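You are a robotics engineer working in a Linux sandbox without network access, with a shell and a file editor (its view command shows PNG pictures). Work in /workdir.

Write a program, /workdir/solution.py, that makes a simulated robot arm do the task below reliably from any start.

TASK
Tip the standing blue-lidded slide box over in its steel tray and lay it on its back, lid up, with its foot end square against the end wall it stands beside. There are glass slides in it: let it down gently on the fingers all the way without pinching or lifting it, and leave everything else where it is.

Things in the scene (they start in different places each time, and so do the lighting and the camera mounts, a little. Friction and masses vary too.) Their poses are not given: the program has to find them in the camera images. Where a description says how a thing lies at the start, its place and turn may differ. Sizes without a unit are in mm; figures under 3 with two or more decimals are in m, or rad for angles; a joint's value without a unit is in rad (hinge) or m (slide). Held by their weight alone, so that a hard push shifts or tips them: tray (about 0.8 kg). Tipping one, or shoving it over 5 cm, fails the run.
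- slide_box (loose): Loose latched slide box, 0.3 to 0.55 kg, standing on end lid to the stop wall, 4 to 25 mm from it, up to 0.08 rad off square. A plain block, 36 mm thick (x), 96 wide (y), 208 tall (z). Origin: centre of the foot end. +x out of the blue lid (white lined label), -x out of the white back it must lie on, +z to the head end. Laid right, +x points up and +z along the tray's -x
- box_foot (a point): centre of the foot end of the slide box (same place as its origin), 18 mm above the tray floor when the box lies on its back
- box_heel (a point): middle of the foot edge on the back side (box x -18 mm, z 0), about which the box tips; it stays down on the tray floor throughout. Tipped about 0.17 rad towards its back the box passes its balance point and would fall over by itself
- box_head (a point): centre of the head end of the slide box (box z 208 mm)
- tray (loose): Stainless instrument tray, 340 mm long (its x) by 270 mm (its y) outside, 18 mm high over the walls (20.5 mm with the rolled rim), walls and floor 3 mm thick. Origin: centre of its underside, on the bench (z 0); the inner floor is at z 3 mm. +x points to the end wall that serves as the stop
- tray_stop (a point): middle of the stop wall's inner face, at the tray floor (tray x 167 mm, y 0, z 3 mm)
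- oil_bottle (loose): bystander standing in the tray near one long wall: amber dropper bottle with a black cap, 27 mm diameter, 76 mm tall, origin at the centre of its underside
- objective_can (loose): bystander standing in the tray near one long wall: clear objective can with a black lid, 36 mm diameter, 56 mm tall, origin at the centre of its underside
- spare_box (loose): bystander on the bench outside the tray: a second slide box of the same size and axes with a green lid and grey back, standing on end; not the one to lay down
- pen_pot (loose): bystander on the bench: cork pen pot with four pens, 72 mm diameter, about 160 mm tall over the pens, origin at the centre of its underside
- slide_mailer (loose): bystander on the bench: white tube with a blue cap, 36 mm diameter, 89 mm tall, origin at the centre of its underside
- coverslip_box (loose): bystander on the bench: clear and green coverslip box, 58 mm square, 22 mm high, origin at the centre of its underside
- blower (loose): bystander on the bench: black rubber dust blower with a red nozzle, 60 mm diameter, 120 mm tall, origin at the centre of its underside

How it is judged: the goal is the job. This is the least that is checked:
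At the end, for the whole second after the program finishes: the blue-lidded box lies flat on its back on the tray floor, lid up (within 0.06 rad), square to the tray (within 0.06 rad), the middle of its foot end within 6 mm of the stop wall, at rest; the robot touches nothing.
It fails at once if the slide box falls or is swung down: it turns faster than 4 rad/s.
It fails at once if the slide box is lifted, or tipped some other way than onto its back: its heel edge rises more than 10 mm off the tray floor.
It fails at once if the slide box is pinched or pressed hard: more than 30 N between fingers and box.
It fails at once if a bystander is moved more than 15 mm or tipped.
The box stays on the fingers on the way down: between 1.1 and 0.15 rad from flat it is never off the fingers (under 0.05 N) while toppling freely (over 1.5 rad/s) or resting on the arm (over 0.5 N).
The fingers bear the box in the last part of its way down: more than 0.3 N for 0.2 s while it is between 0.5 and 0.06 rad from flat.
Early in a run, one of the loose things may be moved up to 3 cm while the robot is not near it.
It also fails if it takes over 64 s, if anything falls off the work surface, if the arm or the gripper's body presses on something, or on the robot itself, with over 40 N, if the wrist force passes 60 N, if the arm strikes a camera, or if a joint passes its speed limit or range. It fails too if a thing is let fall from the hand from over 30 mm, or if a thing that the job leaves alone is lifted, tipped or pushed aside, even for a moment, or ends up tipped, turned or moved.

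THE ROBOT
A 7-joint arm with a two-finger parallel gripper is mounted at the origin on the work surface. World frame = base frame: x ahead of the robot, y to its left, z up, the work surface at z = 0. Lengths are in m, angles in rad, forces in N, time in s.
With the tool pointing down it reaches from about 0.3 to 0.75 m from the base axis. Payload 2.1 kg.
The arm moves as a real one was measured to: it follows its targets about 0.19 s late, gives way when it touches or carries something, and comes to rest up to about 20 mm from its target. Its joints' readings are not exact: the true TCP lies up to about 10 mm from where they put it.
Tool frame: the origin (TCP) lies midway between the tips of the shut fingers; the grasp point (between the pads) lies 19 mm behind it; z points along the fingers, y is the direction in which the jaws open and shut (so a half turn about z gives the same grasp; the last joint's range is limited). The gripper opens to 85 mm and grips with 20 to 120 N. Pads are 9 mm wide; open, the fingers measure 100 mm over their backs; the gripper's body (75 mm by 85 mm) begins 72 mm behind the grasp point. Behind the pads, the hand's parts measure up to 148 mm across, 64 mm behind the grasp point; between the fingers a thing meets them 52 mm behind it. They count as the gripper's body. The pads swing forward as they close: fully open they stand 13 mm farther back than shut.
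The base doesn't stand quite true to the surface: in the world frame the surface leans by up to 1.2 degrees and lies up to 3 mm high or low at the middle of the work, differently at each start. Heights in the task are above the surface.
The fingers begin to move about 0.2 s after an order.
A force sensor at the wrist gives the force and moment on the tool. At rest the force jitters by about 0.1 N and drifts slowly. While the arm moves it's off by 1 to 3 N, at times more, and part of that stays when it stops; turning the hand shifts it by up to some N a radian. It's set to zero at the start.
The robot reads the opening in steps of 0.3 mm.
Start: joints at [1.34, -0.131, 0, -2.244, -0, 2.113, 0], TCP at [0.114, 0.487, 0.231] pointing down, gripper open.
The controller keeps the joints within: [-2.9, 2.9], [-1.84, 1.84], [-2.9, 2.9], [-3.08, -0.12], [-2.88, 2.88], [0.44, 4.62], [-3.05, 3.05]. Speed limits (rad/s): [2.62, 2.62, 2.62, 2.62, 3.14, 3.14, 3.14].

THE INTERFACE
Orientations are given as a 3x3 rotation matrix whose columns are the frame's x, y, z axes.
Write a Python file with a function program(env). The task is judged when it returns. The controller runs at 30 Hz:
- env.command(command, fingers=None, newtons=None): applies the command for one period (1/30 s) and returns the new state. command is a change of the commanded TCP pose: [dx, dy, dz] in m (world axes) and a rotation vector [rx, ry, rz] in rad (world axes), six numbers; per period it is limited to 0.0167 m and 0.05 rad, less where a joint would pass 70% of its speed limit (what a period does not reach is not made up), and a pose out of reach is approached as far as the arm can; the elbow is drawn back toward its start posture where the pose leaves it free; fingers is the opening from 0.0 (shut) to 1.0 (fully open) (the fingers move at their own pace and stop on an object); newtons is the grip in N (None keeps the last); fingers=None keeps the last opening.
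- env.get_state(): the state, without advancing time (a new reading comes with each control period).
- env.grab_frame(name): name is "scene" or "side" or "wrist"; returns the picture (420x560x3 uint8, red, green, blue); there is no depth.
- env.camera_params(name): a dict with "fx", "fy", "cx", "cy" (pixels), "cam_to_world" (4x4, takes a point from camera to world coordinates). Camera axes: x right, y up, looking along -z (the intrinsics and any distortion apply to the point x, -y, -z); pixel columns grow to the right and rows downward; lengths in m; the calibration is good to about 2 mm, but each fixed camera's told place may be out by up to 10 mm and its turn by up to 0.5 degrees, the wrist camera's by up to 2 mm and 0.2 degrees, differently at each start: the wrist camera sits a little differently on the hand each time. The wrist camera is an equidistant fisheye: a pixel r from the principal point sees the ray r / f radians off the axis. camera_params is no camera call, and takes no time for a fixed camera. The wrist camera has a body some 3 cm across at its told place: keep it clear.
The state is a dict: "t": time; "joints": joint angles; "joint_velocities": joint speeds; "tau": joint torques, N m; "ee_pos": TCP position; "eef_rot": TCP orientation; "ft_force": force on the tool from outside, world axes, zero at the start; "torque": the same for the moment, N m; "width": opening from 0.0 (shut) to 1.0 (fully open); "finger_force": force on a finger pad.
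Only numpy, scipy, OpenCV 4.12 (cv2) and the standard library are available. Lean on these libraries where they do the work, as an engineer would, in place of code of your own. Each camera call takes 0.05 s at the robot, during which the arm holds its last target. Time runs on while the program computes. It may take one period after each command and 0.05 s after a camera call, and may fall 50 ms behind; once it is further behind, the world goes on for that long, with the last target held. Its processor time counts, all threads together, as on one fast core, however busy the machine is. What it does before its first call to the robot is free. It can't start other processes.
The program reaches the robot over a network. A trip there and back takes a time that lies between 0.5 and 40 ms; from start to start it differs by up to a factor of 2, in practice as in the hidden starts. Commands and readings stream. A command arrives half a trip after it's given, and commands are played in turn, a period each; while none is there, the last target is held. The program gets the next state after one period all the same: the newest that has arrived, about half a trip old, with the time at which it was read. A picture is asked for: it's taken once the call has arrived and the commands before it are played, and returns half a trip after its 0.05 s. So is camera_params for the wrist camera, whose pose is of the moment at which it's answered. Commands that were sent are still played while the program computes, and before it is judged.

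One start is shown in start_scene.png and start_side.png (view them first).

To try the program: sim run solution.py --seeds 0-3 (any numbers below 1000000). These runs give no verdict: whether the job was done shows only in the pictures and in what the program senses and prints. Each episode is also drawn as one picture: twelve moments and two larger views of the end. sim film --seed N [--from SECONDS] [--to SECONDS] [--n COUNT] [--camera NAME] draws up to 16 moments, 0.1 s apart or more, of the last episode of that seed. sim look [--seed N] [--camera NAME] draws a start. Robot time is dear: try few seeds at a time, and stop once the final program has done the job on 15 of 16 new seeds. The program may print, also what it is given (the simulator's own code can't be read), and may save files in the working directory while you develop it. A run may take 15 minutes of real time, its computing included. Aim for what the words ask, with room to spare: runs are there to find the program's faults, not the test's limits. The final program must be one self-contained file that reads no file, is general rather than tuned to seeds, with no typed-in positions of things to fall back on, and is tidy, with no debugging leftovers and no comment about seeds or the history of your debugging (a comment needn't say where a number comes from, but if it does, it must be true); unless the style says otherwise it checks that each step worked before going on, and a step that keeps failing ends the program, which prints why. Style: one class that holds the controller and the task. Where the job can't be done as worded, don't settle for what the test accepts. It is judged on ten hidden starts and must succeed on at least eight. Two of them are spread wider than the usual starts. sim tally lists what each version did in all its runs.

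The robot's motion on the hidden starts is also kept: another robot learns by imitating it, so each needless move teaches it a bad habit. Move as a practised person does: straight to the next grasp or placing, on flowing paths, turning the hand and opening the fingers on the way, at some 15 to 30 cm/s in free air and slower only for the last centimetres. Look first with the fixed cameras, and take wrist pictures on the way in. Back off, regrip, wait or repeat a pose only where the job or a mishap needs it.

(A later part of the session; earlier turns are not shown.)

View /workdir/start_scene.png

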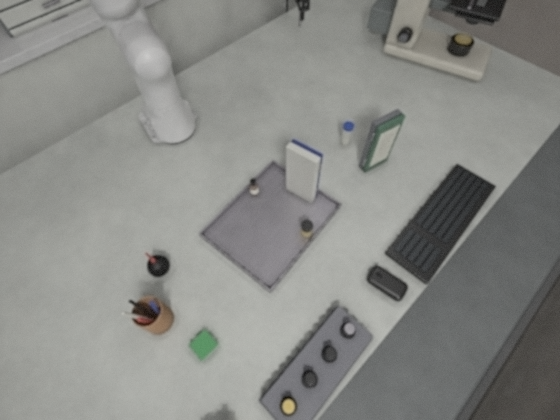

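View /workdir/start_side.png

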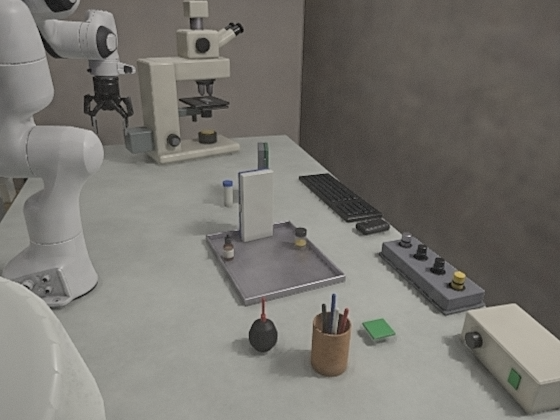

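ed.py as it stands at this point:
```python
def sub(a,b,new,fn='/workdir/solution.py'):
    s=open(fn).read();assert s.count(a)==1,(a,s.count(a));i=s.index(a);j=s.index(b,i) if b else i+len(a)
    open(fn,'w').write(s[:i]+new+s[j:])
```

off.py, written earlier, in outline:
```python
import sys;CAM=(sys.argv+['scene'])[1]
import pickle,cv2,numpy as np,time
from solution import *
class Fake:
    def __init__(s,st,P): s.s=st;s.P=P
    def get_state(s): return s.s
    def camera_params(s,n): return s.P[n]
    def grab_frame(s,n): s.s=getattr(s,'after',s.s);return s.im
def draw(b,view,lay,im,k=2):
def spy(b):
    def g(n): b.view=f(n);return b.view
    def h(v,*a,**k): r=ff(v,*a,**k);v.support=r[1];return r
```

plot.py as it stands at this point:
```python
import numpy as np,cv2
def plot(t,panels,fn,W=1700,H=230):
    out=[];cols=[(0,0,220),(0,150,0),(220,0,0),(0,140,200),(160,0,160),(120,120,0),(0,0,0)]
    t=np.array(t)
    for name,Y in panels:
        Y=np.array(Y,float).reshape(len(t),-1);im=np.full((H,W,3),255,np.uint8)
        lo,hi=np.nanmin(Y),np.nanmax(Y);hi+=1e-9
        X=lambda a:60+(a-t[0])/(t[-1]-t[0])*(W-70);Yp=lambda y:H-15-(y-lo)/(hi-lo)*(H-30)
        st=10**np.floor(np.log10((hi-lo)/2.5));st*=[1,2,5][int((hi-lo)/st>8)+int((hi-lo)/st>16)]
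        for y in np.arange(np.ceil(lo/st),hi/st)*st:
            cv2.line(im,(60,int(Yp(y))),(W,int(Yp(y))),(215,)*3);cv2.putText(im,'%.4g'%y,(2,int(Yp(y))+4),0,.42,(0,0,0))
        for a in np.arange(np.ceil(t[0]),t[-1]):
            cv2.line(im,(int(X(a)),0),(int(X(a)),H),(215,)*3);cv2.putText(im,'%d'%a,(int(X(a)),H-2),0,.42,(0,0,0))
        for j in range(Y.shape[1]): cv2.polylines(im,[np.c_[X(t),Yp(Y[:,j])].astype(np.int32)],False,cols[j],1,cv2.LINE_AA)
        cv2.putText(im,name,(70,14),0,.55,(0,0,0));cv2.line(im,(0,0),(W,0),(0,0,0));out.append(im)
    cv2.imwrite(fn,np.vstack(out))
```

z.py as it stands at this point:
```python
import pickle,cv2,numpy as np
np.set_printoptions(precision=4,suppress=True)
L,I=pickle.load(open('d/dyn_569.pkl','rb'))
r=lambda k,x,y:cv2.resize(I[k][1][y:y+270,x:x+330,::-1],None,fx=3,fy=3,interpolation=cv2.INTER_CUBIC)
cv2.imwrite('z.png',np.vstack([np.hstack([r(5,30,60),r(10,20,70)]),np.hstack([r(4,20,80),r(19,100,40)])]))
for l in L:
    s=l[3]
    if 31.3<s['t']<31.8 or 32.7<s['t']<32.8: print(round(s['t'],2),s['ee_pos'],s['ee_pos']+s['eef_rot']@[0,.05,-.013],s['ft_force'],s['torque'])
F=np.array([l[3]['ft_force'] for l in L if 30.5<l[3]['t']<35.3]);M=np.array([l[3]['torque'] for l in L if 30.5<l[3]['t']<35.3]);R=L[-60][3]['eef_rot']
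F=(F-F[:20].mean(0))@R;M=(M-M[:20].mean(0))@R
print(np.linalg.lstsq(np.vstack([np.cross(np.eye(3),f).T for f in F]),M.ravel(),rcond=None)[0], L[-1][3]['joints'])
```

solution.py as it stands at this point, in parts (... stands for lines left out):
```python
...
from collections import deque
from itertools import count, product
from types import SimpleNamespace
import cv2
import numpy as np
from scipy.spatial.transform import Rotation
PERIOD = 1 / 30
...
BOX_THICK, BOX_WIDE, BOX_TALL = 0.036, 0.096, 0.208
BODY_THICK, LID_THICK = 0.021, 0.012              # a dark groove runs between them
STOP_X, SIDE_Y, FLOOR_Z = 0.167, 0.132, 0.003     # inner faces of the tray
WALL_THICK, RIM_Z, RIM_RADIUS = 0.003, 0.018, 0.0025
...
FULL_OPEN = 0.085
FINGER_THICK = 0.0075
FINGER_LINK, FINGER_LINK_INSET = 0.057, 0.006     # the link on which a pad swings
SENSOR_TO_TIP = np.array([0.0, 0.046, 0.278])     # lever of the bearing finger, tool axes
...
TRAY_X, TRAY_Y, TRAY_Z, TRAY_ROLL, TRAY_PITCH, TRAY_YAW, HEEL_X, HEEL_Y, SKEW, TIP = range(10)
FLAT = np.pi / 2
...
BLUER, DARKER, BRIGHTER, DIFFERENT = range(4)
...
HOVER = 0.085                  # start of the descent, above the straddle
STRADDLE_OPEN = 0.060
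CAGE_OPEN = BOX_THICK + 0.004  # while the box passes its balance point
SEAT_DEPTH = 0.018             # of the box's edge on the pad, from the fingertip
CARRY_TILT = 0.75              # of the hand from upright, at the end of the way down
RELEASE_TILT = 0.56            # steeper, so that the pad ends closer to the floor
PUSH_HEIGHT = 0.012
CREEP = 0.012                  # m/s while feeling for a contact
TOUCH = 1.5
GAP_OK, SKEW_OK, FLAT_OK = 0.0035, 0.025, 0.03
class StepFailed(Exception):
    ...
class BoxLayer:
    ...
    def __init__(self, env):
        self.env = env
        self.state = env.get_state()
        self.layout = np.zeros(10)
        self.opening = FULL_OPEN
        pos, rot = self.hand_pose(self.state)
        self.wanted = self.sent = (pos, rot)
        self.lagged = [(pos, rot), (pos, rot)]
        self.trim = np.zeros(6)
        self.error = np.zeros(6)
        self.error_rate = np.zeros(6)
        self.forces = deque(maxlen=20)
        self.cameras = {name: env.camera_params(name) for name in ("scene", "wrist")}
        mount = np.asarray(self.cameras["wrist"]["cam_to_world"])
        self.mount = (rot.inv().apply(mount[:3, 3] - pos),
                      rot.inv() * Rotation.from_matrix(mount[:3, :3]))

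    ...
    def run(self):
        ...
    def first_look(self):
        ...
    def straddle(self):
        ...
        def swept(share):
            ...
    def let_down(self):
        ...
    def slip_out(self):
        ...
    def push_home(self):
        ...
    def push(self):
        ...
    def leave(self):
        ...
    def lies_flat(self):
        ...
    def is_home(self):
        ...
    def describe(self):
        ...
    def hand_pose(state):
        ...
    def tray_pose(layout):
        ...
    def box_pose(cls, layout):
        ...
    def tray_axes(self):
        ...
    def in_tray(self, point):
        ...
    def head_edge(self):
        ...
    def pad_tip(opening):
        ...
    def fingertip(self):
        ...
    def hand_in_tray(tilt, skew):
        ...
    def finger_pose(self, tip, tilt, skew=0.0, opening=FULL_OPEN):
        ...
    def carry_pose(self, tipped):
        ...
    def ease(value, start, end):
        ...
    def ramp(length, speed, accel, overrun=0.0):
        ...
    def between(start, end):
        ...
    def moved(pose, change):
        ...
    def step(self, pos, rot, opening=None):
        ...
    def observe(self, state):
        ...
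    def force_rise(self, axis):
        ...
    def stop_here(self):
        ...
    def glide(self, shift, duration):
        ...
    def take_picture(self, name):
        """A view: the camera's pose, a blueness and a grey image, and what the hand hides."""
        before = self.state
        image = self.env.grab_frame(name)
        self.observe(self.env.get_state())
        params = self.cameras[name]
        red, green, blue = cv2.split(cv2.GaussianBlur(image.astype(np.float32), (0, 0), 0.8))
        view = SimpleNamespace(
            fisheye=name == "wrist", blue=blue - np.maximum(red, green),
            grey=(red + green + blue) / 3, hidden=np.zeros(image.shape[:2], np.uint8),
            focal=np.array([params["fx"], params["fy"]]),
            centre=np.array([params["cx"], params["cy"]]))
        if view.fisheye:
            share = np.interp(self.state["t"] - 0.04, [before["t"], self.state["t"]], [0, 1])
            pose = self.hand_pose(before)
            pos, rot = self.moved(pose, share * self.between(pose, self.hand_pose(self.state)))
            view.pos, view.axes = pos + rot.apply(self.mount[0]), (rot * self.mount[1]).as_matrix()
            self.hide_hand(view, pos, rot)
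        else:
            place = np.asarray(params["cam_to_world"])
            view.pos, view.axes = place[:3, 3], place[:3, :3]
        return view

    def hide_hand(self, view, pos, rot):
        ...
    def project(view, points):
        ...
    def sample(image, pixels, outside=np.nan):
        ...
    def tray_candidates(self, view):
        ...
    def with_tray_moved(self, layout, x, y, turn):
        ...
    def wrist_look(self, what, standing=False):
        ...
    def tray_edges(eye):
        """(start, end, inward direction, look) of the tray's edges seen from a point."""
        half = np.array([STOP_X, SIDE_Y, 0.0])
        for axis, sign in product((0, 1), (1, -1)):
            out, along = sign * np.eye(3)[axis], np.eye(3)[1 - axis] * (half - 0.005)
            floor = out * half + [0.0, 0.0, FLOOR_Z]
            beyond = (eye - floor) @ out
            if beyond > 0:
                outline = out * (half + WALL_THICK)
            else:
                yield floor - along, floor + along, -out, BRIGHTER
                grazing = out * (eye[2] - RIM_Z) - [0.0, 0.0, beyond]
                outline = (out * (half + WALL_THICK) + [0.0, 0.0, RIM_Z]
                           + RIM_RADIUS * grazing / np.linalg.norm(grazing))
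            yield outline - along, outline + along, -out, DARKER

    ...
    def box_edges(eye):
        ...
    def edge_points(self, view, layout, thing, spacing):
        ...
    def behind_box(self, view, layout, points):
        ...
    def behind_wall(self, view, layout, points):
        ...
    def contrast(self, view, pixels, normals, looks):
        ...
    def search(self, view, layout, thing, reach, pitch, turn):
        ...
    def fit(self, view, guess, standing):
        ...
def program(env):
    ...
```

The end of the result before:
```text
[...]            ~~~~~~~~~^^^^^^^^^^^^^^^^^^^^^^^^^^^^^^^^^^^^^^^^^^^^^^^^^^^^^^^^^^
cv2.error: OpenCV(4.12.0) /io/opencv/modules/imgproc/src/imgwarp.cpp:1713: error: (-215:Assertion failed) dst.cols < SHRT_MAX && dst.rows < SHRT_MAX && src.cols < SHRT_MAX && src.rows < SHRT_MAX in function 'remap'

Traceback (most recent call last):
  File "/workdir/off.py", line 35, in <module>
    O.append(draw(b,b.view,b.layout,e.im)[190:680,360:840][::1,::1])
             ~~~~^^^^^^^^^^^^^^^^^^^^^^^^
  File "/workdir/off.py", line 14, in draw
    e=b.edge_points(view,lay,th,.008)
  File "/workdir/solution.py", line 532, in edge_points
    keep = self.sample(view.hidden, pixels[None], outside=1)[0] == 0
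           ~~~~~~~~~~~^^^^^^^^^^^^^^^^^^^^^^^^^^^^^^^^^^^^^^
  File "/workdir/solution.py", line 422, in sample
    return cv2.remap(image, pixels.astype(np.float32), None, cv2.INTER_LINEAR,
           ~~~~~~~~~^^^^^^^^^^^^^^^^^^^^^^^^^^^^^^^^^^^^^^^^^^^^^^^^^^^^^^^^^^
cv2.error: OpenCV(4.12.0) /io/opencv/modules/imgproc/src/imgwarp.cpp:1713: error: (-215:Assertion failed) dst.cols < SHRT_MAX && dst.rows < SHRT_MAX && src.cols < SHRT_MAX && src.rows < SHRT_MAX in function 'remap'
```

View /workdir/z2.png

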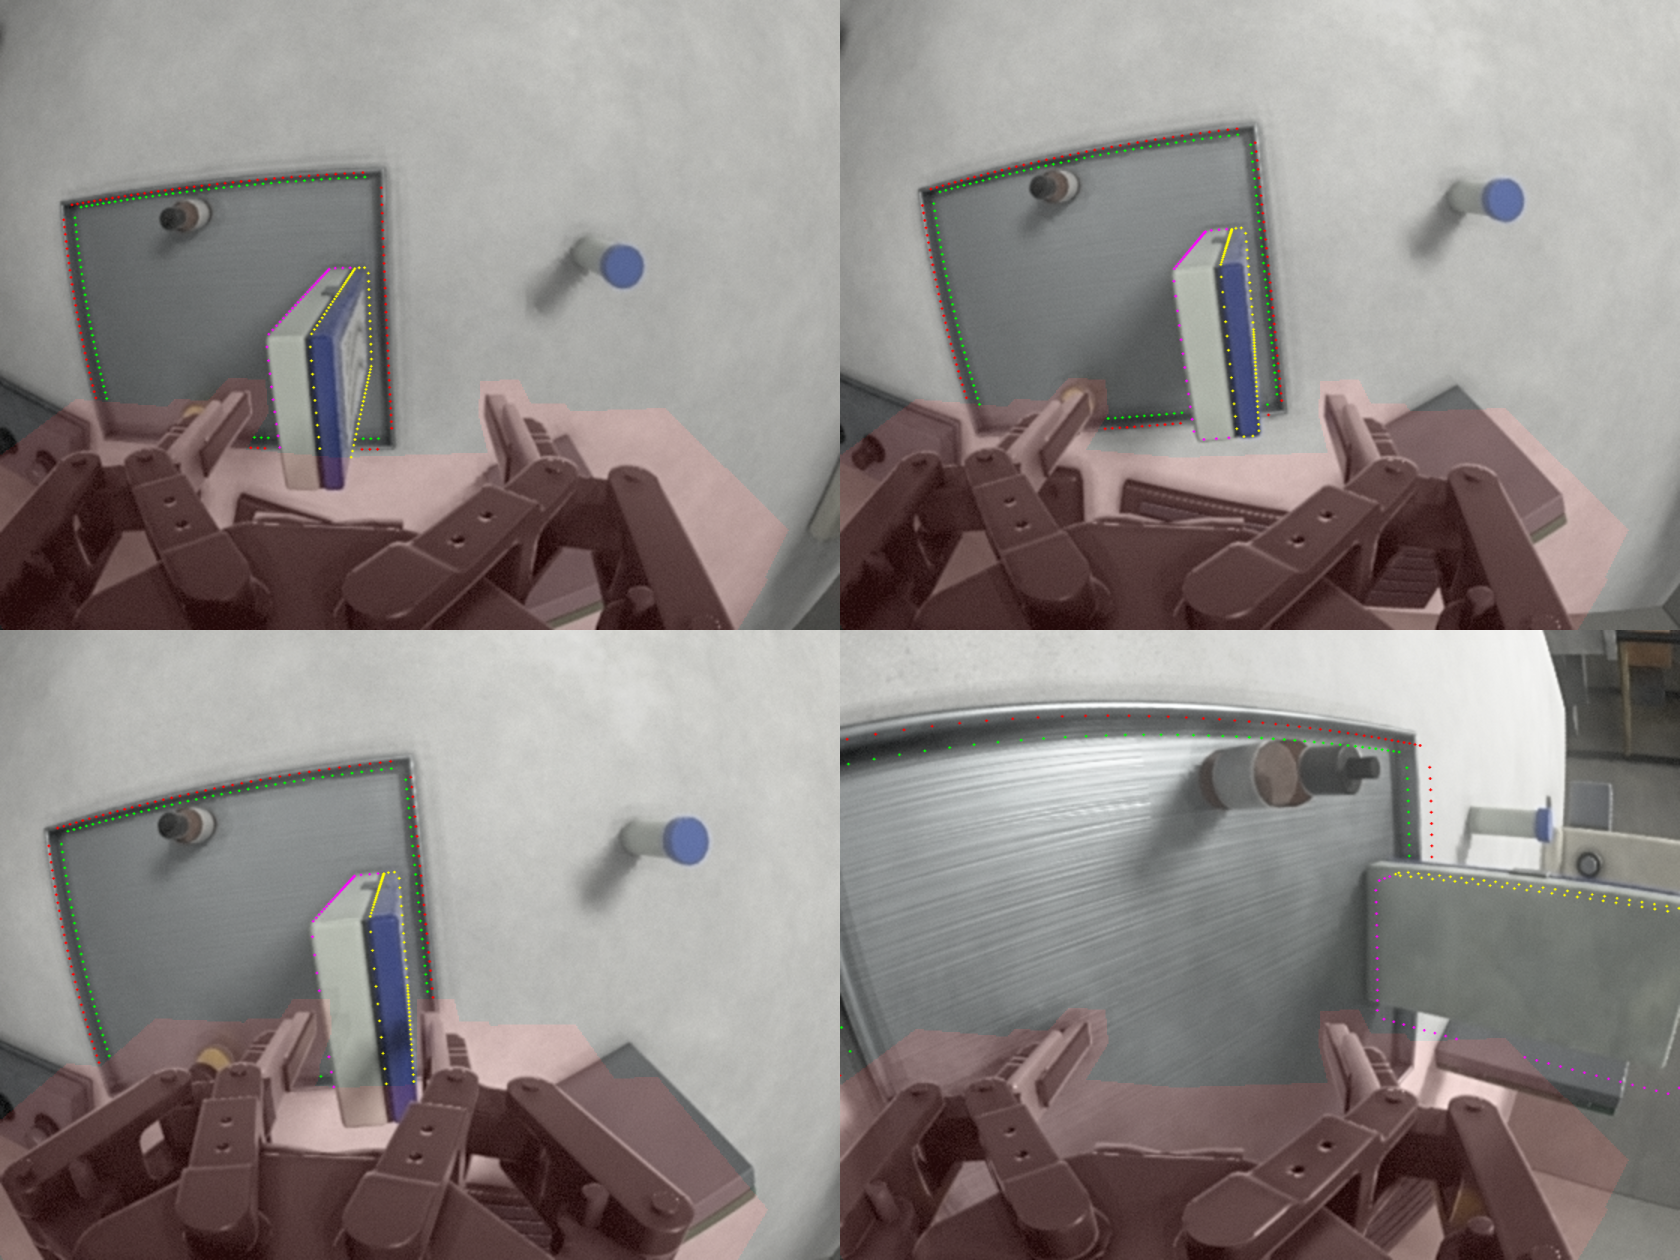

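```bash
cd /workdir; sed -i 's/th,.008)/th,5)/' off.py; python3 off.py side | head -20 | tail -17;python3 off.py | tail -n +4; python3 -c "
import cv2
for f in ('z.png','z2.png'): cv2.imwrite(f,cv2.resize(cv2.imread(f),None,fx=.75,fy=.75,interpolation=cv2.INTER_AREA))"
```

View /workdir/z2.png

```text
[[-0.     -0.9553  0.2955]
 [-1.      0.      0.    ]
 [-0.     -0.2955 -0.9553]]
0 [ 0.5079 -0.0267 -0.0008  0.0013 -0.0059  1.3341  0.1433  0.0153 -0.037   0.    ] 0.5494505494505495 0.305
1 [ 0.6194  0.0444 -0.0013  0.0071 -0.0028  1.9428  0.1233 -0.0059  0.0796  0.    ] 0.4050632911392405 0.163
0 [ 0.5006 -0.0268  0.0023  0.0016 -0.0037  1.3367  0.1391  0.0151  0.      0.    ] 0.6853932584269663 0.277
1 [ 0.6364  0.0583  0.0017 -0.     -0.0025  1.9874  0.1229 -0.0005 -0.0425 -0.    ] 0.5357142857142857 0.149
2 [ 0.5444  0.0384 -0.0015 -0.0033 -0.003   1.3877  0.1322  0.0114 -0.105   0.    ] 0.5619047619047619 0.147
3 [ 0.5603  0.0248 -0.0017 -0.0028 -0.0032  1.7339  0.1175  0.0073 -0.0722  0.    ] 0.6388888888888888 0.146
4 [ 0.5347 -0.0788  0.0021  0.0051 -0.0001  1.3788  0.1233  0.0007 -0.0611  0.    ] 0.7676767676767676 0.139
5 [ 0.6408 -0.0347  0.0036  0.0016 -0.0045  1.5332  0.1187  0.0017 -0.1139  0.    ] 0.5904761904761905 0.153
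6 [ 0.4441  0.0624  0.0023  0.0017  0.0014  1.5824  0.1296  0.0084 -0.0942 -0.    ] 0.638095238095238 0.157
7 [ 0.5466  0.1502 -0.0007 -0.0022 -0.0042  1.4876  0.12    0.0126  0.0257  0.    ] 0.6339285714285714 0.154
8 [ 0.6041  0.1908 -0.0014  0.0002  0.002   1.8732  0.1234  0.0144 -0.0365  0.    ] 0.4954128440366973 0.157
9 [ 0.5974 -0.0204  0.0045  0.0023 -0.0036  1.8682  0.1344  0.0113  0.0587  0.    ] 0.5887850467289719 0.147
10 [ 0.5733 -0.0615  0.0032  0.0012 -0.0002  1.4235  0.1232 -0.0096  0.0018 -0.    ] 0.6571428571428571 0.149
11 [ 0.48   -0.0146  0.0008  0.0025 -0.0013  1.3286  0.105   0.027  -0.0623  0.    ] 0.6483516483516484 0.154
12 [ 0.4503  0.1349 -0.0032 -0.0044 -0.0021  1.4313  0.1129 -0.0008 -0.0669  0.    ] 0.7349397590361446 0.145
13 [ 0.562   0.1017  0.0012  0.0002 -0.0023  1.4986  0.1176  0.0206 -0.1218  0.    ] 0.6203703703703703 0.147
3 [ 0.6519  0.0614  0.0016  0.0038  0.0058  1.9934  0.1198 -0.001  -0.0105 -0.    ] 0.8455284552845529 0.024 [ 0.0132 -0.0088 -0.0001]
4 [ 0.6485  0.0633 -0.0007  0.0041  0.0125  2.0092  0.1175  0.0008 -0.0169 -0.    ] 0.7039106145251397 0.033 [ 0.0086 -0.0045 -0.0003]
5 [ 0.6452  0.0605 -0.0028  0.0049  0.025   2.0124  0.1171 -0.001  -0.0166 -0.    ] 0.5625 0.03 [-0.      0.0001 -0.    ]
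8 [ 0.6446  0.0627 -0.0018  0.0047  0.0232  2.0132  0.1173  0.0005 -0.0181 -0.    ] 0.628 0.036 [-0.      0.0001 -0.    ]
10 [ 0.6449  0.0626 -0.0019  0.0019  0.0243  2.0125  0.1172  0.0005 -0.0178 -0.    ] 0.6090909090909091 0.034 [ 0. -0. -0.]
the wrist camera cannot make out the x in its tray
13 [ 0.6364  0.0583  0.0017 -0.     -0.0025  1.9874  0.1229 -0.0005 -0.0425 -0.    ] 0.12962962962962962 0.122 [-0.0001  0.      0.    ]
19 [ 0.633   0.0587 -0.0061  0.001   0.0064  2.0171  0.126  -0.0002  0.0557 -0.    ] 0.5235602094240838 0.037 [-0.  0.  0.]
Traceback (most recent call last):
  File "/workdir/off.py", line 32, in <module>
    try:b.first_look()
        ~~~~~~~~~~~~^^
  File "/workdir/solution.py", line 93, in first_look
    view = self.take_picture(name)
  File "/workdir/off.py", line 19, in g
    def g(n): b.view=f(n);return b.view
                     ~^^^
  File "/workdir/solution.py", line 382, in take_picture
    params = self.cameras[name]
             ~~~~~~~~~~~~^^^^^^
KeyError: 'side'
```

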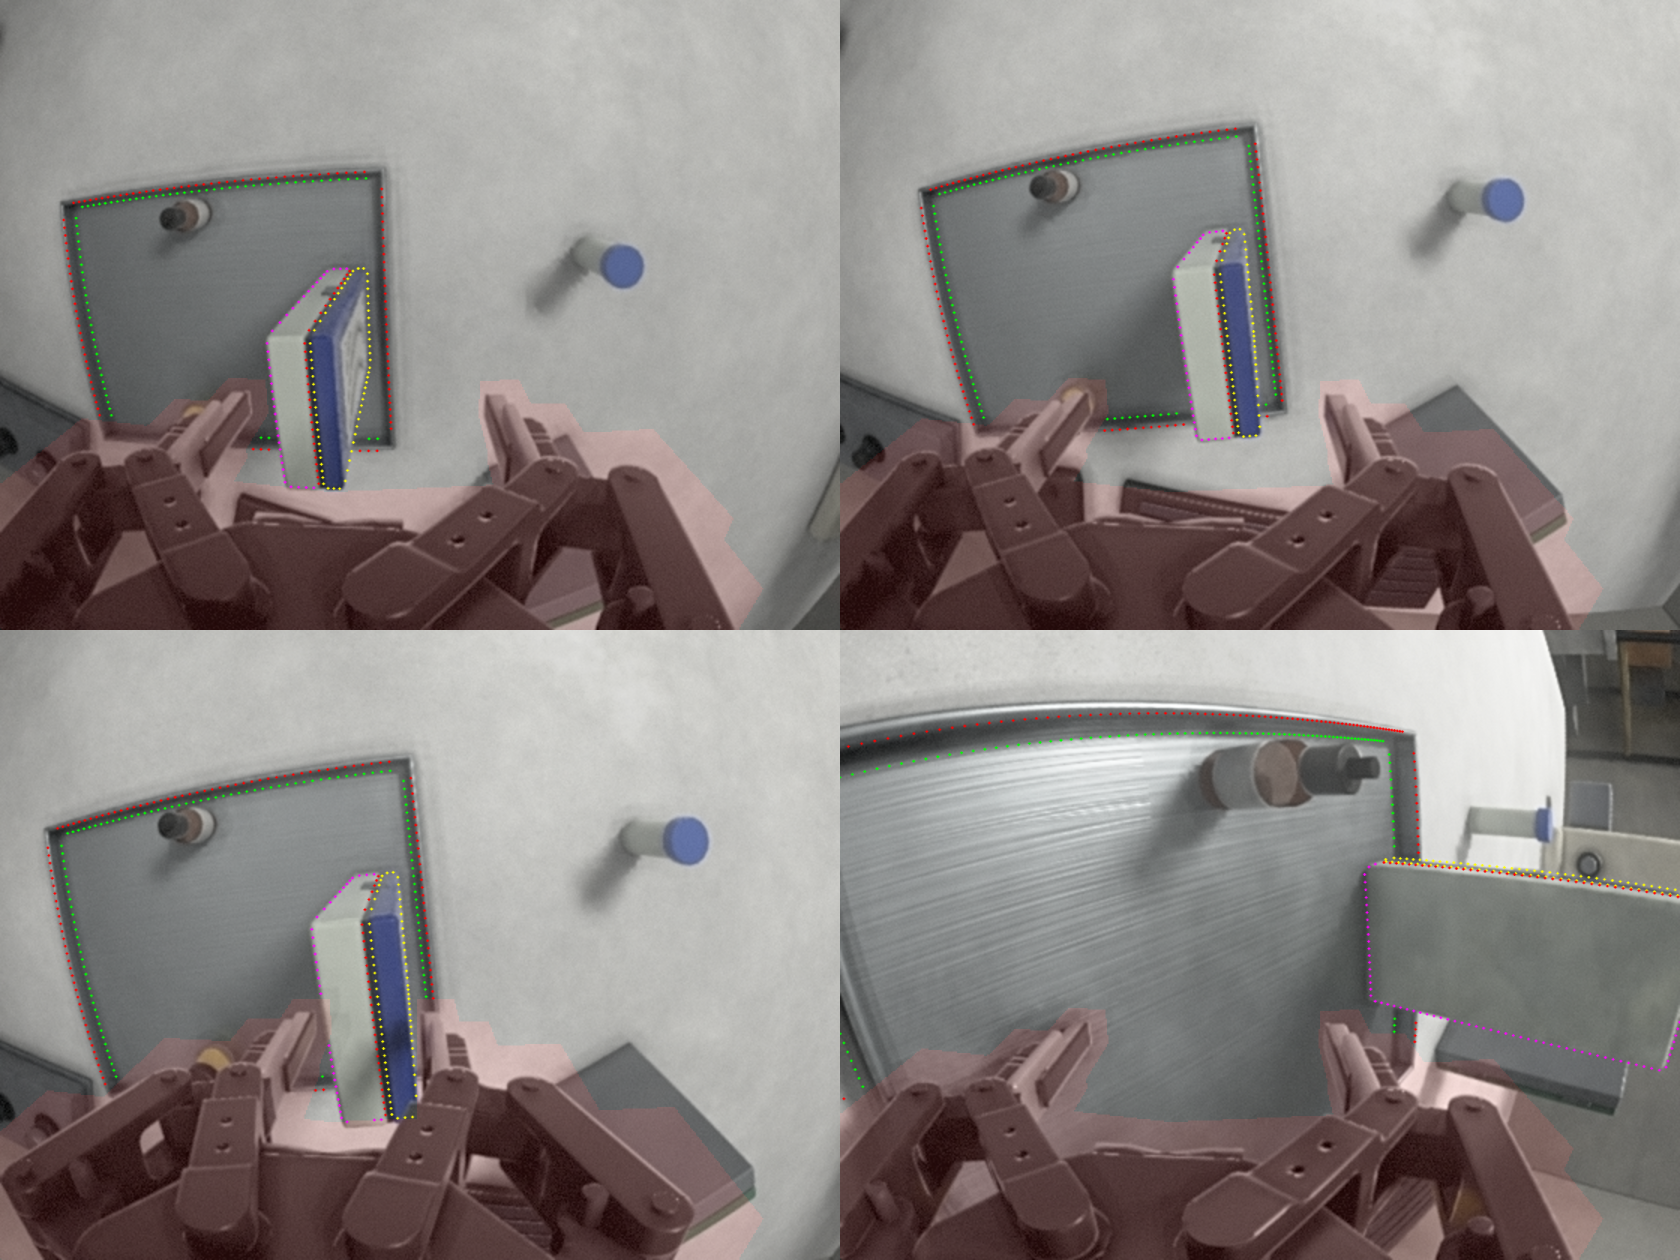

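```bash
cd /workdir; python3 - <<'E'
from ed import sub
sub('for name in ("scene", "wrist")}',None,'for name in ("scene", "side", "wrist")}')
sub('''                yield floor - along, floor + along, -out, BRIGHTER
''',None,'')
sub('''            share = np.interp(self.state["t"] - 0.04''','            view.pos, view.axes = pos','''            pos, rot = self.hand_pose(before)
''')
E
cat > devtail.py <<'E'

import pickle, time
def program(env):
    cv2.setNumThreads(1)
    np.set_printoptions(precision=4,suppress=True,linewidth=200)
    L=[];I=[];EV=[]
    class Env:
        def __getattr__(s,n): return getattr(env,n)
        def grab_frame(s,n):
            a=env.get_state();im=env.grab_frame(n);I.append(dict(n=n,im=im,a=a,b=env.get_state(),prior=b.layout.copy()));return im
    class B(BoxLayer):
        def step(s,*a):
            super().step(*a);L.append((s.wanted[0],s.error.copy(),s.trim.copy(),s.forces[-1] if s.forces else np.zeros(3),s.state,s.opening))
        def fit(s,*a,**k):
            r=super().fit(*a,**k);I[-1]['post']=r[0];print('  fit %.2f'%s.state['t'],r[0],np.round(r[1],2));return r
    for nm in ('straddle','let_down','slip_out','push','leave','stop_here','glide'):
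        def w(s,*a,_n=nm): EV.append((_n,round(s.state['t'],2)));return getattr(BoxLayer,_n)(s,*a)
        setattr(B,nm,w)
    b=B(Env())
    #HOOK
    try: b.run()
    finally:
        print(EV,b.state['t'])
        end={n:env.grab_frame(n) for n in ('scene','side')}
        pickle.dump(dict(L=L,I=I,EV=EV,cams=b.cameras,mount=b.mount,end=end),open('d/r_SEED.pkl','wb'))
E
cat > go.sh <<'E'
for s in "$@"; do (cat solution.py; sed "s/SEED/$s/" ${TAIL:-devtail.py}) > dev.py; sim run dev.py --seeds $s | grep -v -E "^1 run|printed:"; done
E
cat > a2.py <<'E'
import sys,pickle,numpy as np,cv2
seed=sys.argv.pop(1)
from off import *
from plot import plot
D=pickle.load(open(f'd/r_{seed}.pkl','rb'));L=D['L']
t0=float(sys.argv[1]) if len(sys.argv)>1 else 0
L=[l for l in L if l[4]['t']>t0]
e=Fake(L[0][4],D['cams']);b=BoxLayer(e);b.mount=D['mount'];b.layout=D['I'][1]['post']
g=lambda k:np.array([l[4][k] for l in L]);A=b.tray_axes()
tip=np.array([b.in_tray(l[4]['ee_pos']+l[4]['eef_rot']@b.pad_tip(l[4]['width']*.085)) for l in L])*1e3
v=np.linalg.norm(np.gradient(g('ee_pos'),axis=0),axis=1)/np.gradient(g('t'))
plot(g('t'),[('tip x',tip[:,0]),('tip y z',tip[:,1:].clip(-25,30)),('err mm',np.array([A@l[1][:3] for l in L]).clip(-.008,.008)*1e3),('F fused',[A@l[3] for l in L]),('F raw',g('ft_force')@A.T),('speed, width/4',np.c_[v,g('width')/4])],'p.png',1500,210)
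print('finger force max',g('finger_force').max())
O=[]
for i in D['I'][1:7]:
    e.im,b.state,e.after=i['im'],i['a'],i['b'];O.append(draw(b,b.take_picture(i['n']),i['post'],i['im'],1.5))
mont(O,2,'z.png')
E
bash go.sh 1; python3 a2.py 1
```

View /workdir/z.png

View /workdir/p.png

```text
seed 1: ran (14.65 s, 0.18 s of it while the program computed)
  peaks (forces smoothed over 0.04 s; joint_speed as a share of its limit): {'wrist_N': 7.21, 'joint_speed': 0.38}
      fit 0.05 [ 0.6364  0.0574  0.002   0.0001 -0.0008  1.9885  0.1233 -0.001  -0.0432 -0.    ] 0.54
      fit 2.49 [ 0.6448  0.064   0.      0.0045  0.0105  2.006   0.1176  0.0018 -0.0103 -0.    ] 0.75
      fit 7.78 [ 0.6288  0.0649 -0.0082  0.0077  0.0105  2.0118  0.1234 -0.0011  0.0276  1.5644] 0.72
      fit 8.46 [ 0.626   0.0683 -0.0077 -0.0004  0.0142  2.0106  0.1178 -0.0024  0.0333  1.5623] 0.79
      fit 11.14 [ 0.6216  0.0665 -0.0048 -0.0018  0.0121  2.0078  0.1758  0.0004  0.039   1.5726] 0.54
      fit 12.19 [ 0.6212  0.0662 -0.0047  0.0041  0.0124  2.0078  0.1783 -0.      0.0202  1.5679] 0.64
      fit 13.24 [ 0.62    0.0643 -0.009   0.0045  0.0139  2.0036  0.1786 -0.0001  0.02    1.5659] 0.46
    Done: the box is -11.6 mm from the wall, 0.020 rad off square, 0.005 rad off flat.
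    [('straddle', 0.05), ('let_down', 3.69), ('stop_here', 7.69), ('slip_out', 7.78), ('push', 8.46), ('stop_here', 11.06), ('glide', 11.14), ('leave', 12.19)] 13.2417
seed 1 drawn, picture: /workdir/pics/film_24_1.png
finger force max 8.084216363495216
```

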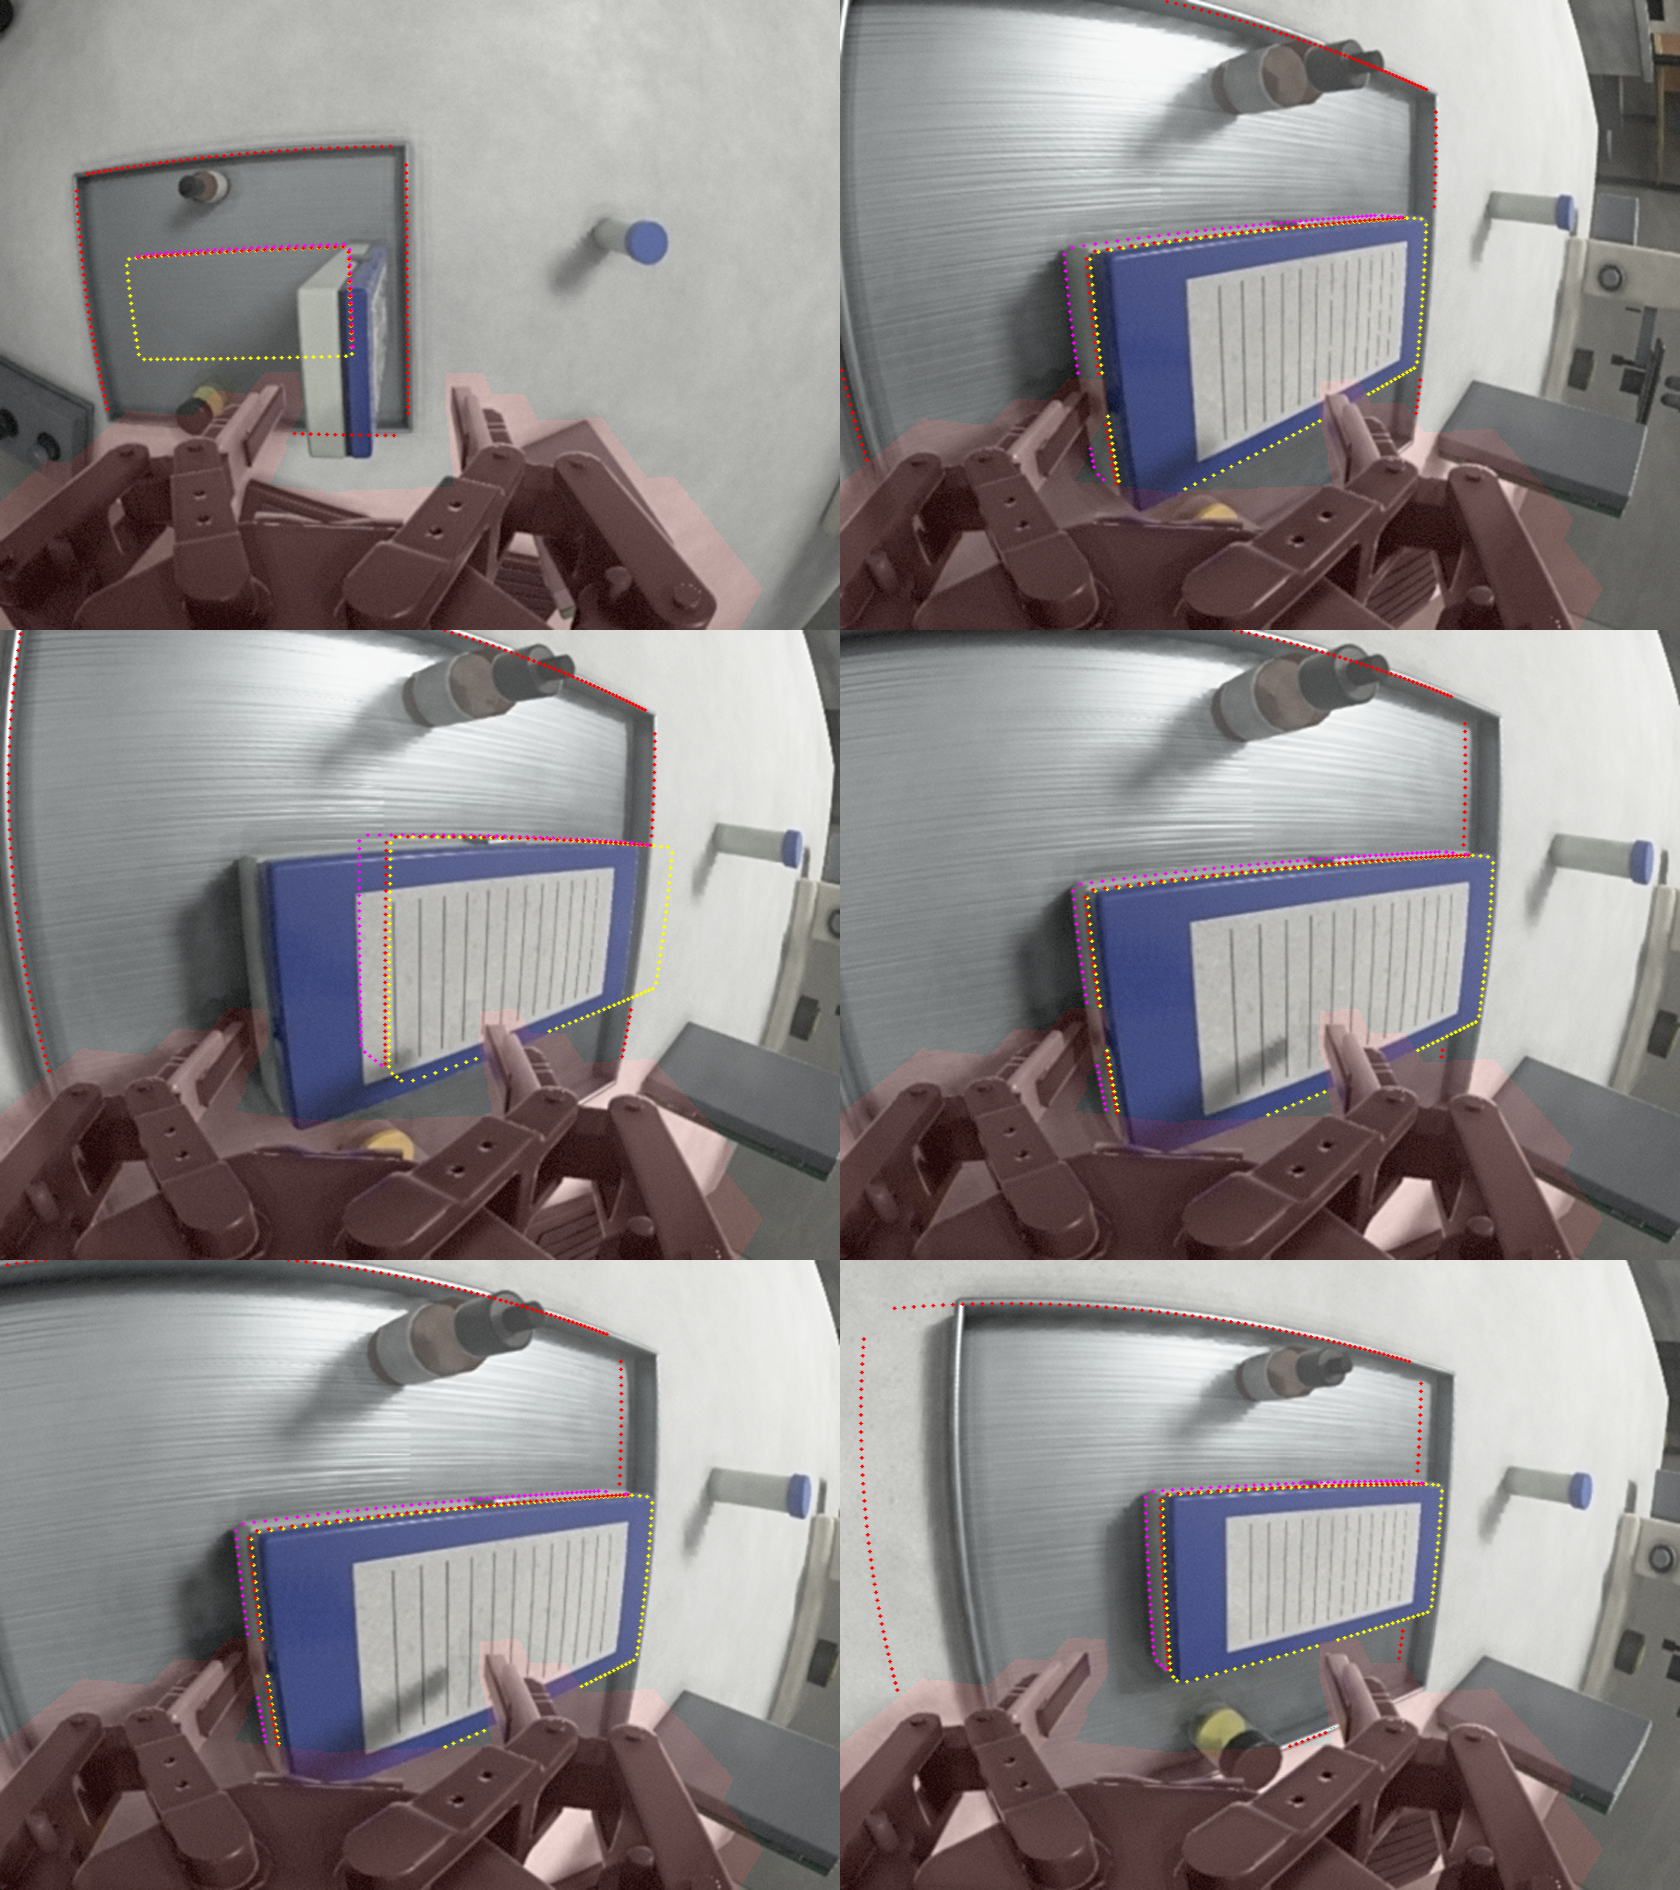

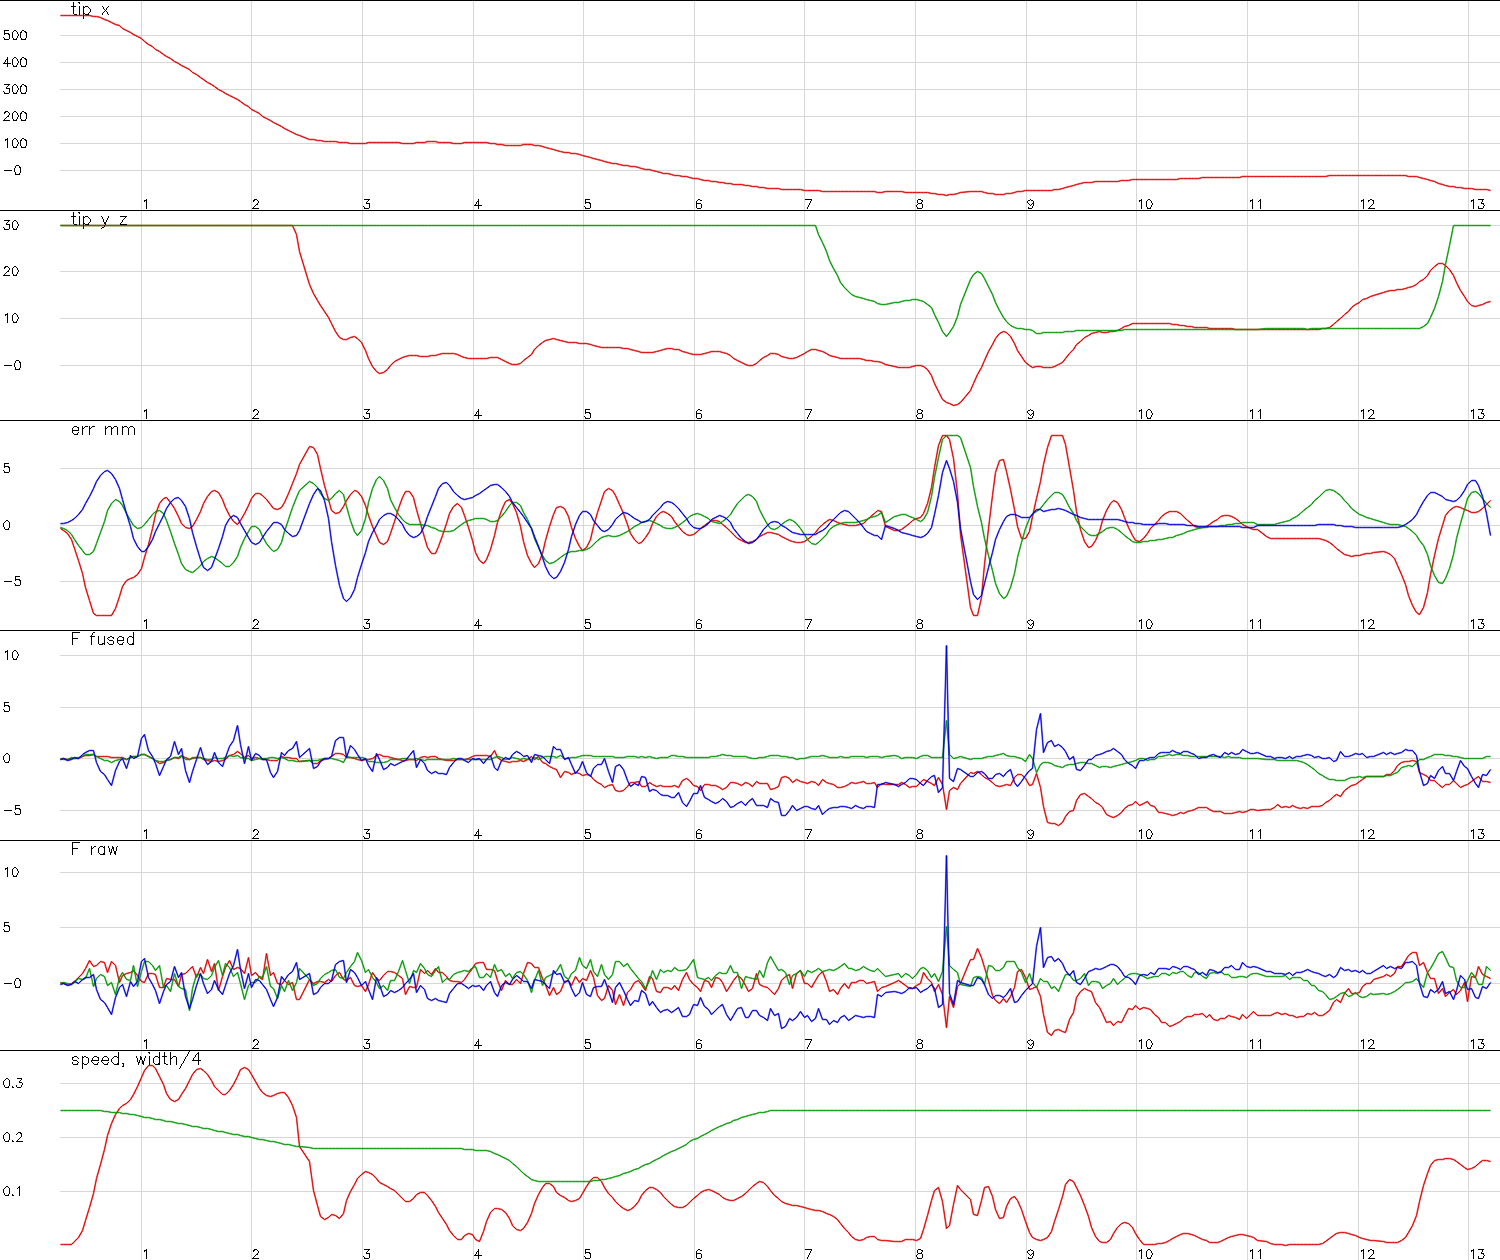

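```bash
cd /workdir; sim tally | tail -3; cat > z.py <<'E'
import pickle,cv2,numpy as np
D=pickle.load(open('d/r_1.pkl','rb'));I=D['I']
r=lambda k,x,y:cv2.resize(I[k]['im'][y:y+90,x:x+90,::-1],None,fx=6,fy=6,interpolation=cv2.INTER_CUBIC)
cv2.imwrite('z.png',np.vstack([np.hstack([r(6,50,10),r(6,350,40),r(6,310,260)]),np.hstack([r(2,120,240),r(4,130,240),r(1,210,70)])]))
E
python3 z.py; cat > idn.py <<'E'
import pickle,numpy as np
from scipy.optimize import least_squares
from scipy.spatial.transform import Rotation as Ro
np.set_printoptions(precision=3,suppress=True,linewidth=200)
L,I=pickle.load(open('d/dyn_569.pkl','rb'))
t=np.array([l[3]['t'] for l in L]);P=np.array([l[0] for l in L]);X=np.array([l[3]['ee_pos'] for l in L])
rc=np.array([Ro.from_matrix(l[1]@L[300][1].T).as_rotvec() for l in L]);rx=np.array([Ro.from_matrix(l[3]['eef_rot']@L[300][1].T).as_rotvec() for l in L])
for a,b in((0,1.2),(1,4),(4.8,6.2),(15.5,19)):
  m=(t>a)&(t<b)
  for C,Y in((P,X),(rc,rx)):
    j=np.ptp(C[m],axis=0).argmax();v=np.gradient(Y[:,j],t);ac=np.gradient(v,t)
    A=np.c_[v,ac,np.tanh(v/.005),np.ones_like(v)][m];c,res=np.linalg.lstsq(A,(C-Y)[m,j],rcond=None)[:2];print(a,j,c*[1,1,1e3,1e3],np.sqrt(res/m.sum())*1e3)
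E
python3 idn.py
```

View /workdir/z.png

```text
version 3, idle.py: 8 runs, on seeds 0-7; peak wrist force 0 N, highest fall 0 mm, largest shift of a thing to be left alone 0 mm
version 4, dev.py: 1 runs, on seeds 1; peak wrist force 7 N, highest fall 0 mm, largest shift of a thing to be left alone 46 mm
The program as it stands hasn't run.
0 2 [0.105 0.021 8.9   6.253] [2.593]
0 2 [ -1.009   0.143 -13.406  -0.534] [1.034]
1 0 [0.19  0.011 0.946 1.369] [4.768]
1 2 [0.168 0.019 3.362 2.892] [6.715]
4.8 2 [0.141 0.021 5.308 3.246] [0.77]
4.8 0 [ 0.193  0.032 -3.03   1.615] [3.481]
15.5 1 [ 0.122  0.029 -0.266 -2.272] [0.927]
15.5 0 [ 0.227 -0.006 10.156  5.567] [7.088]
```

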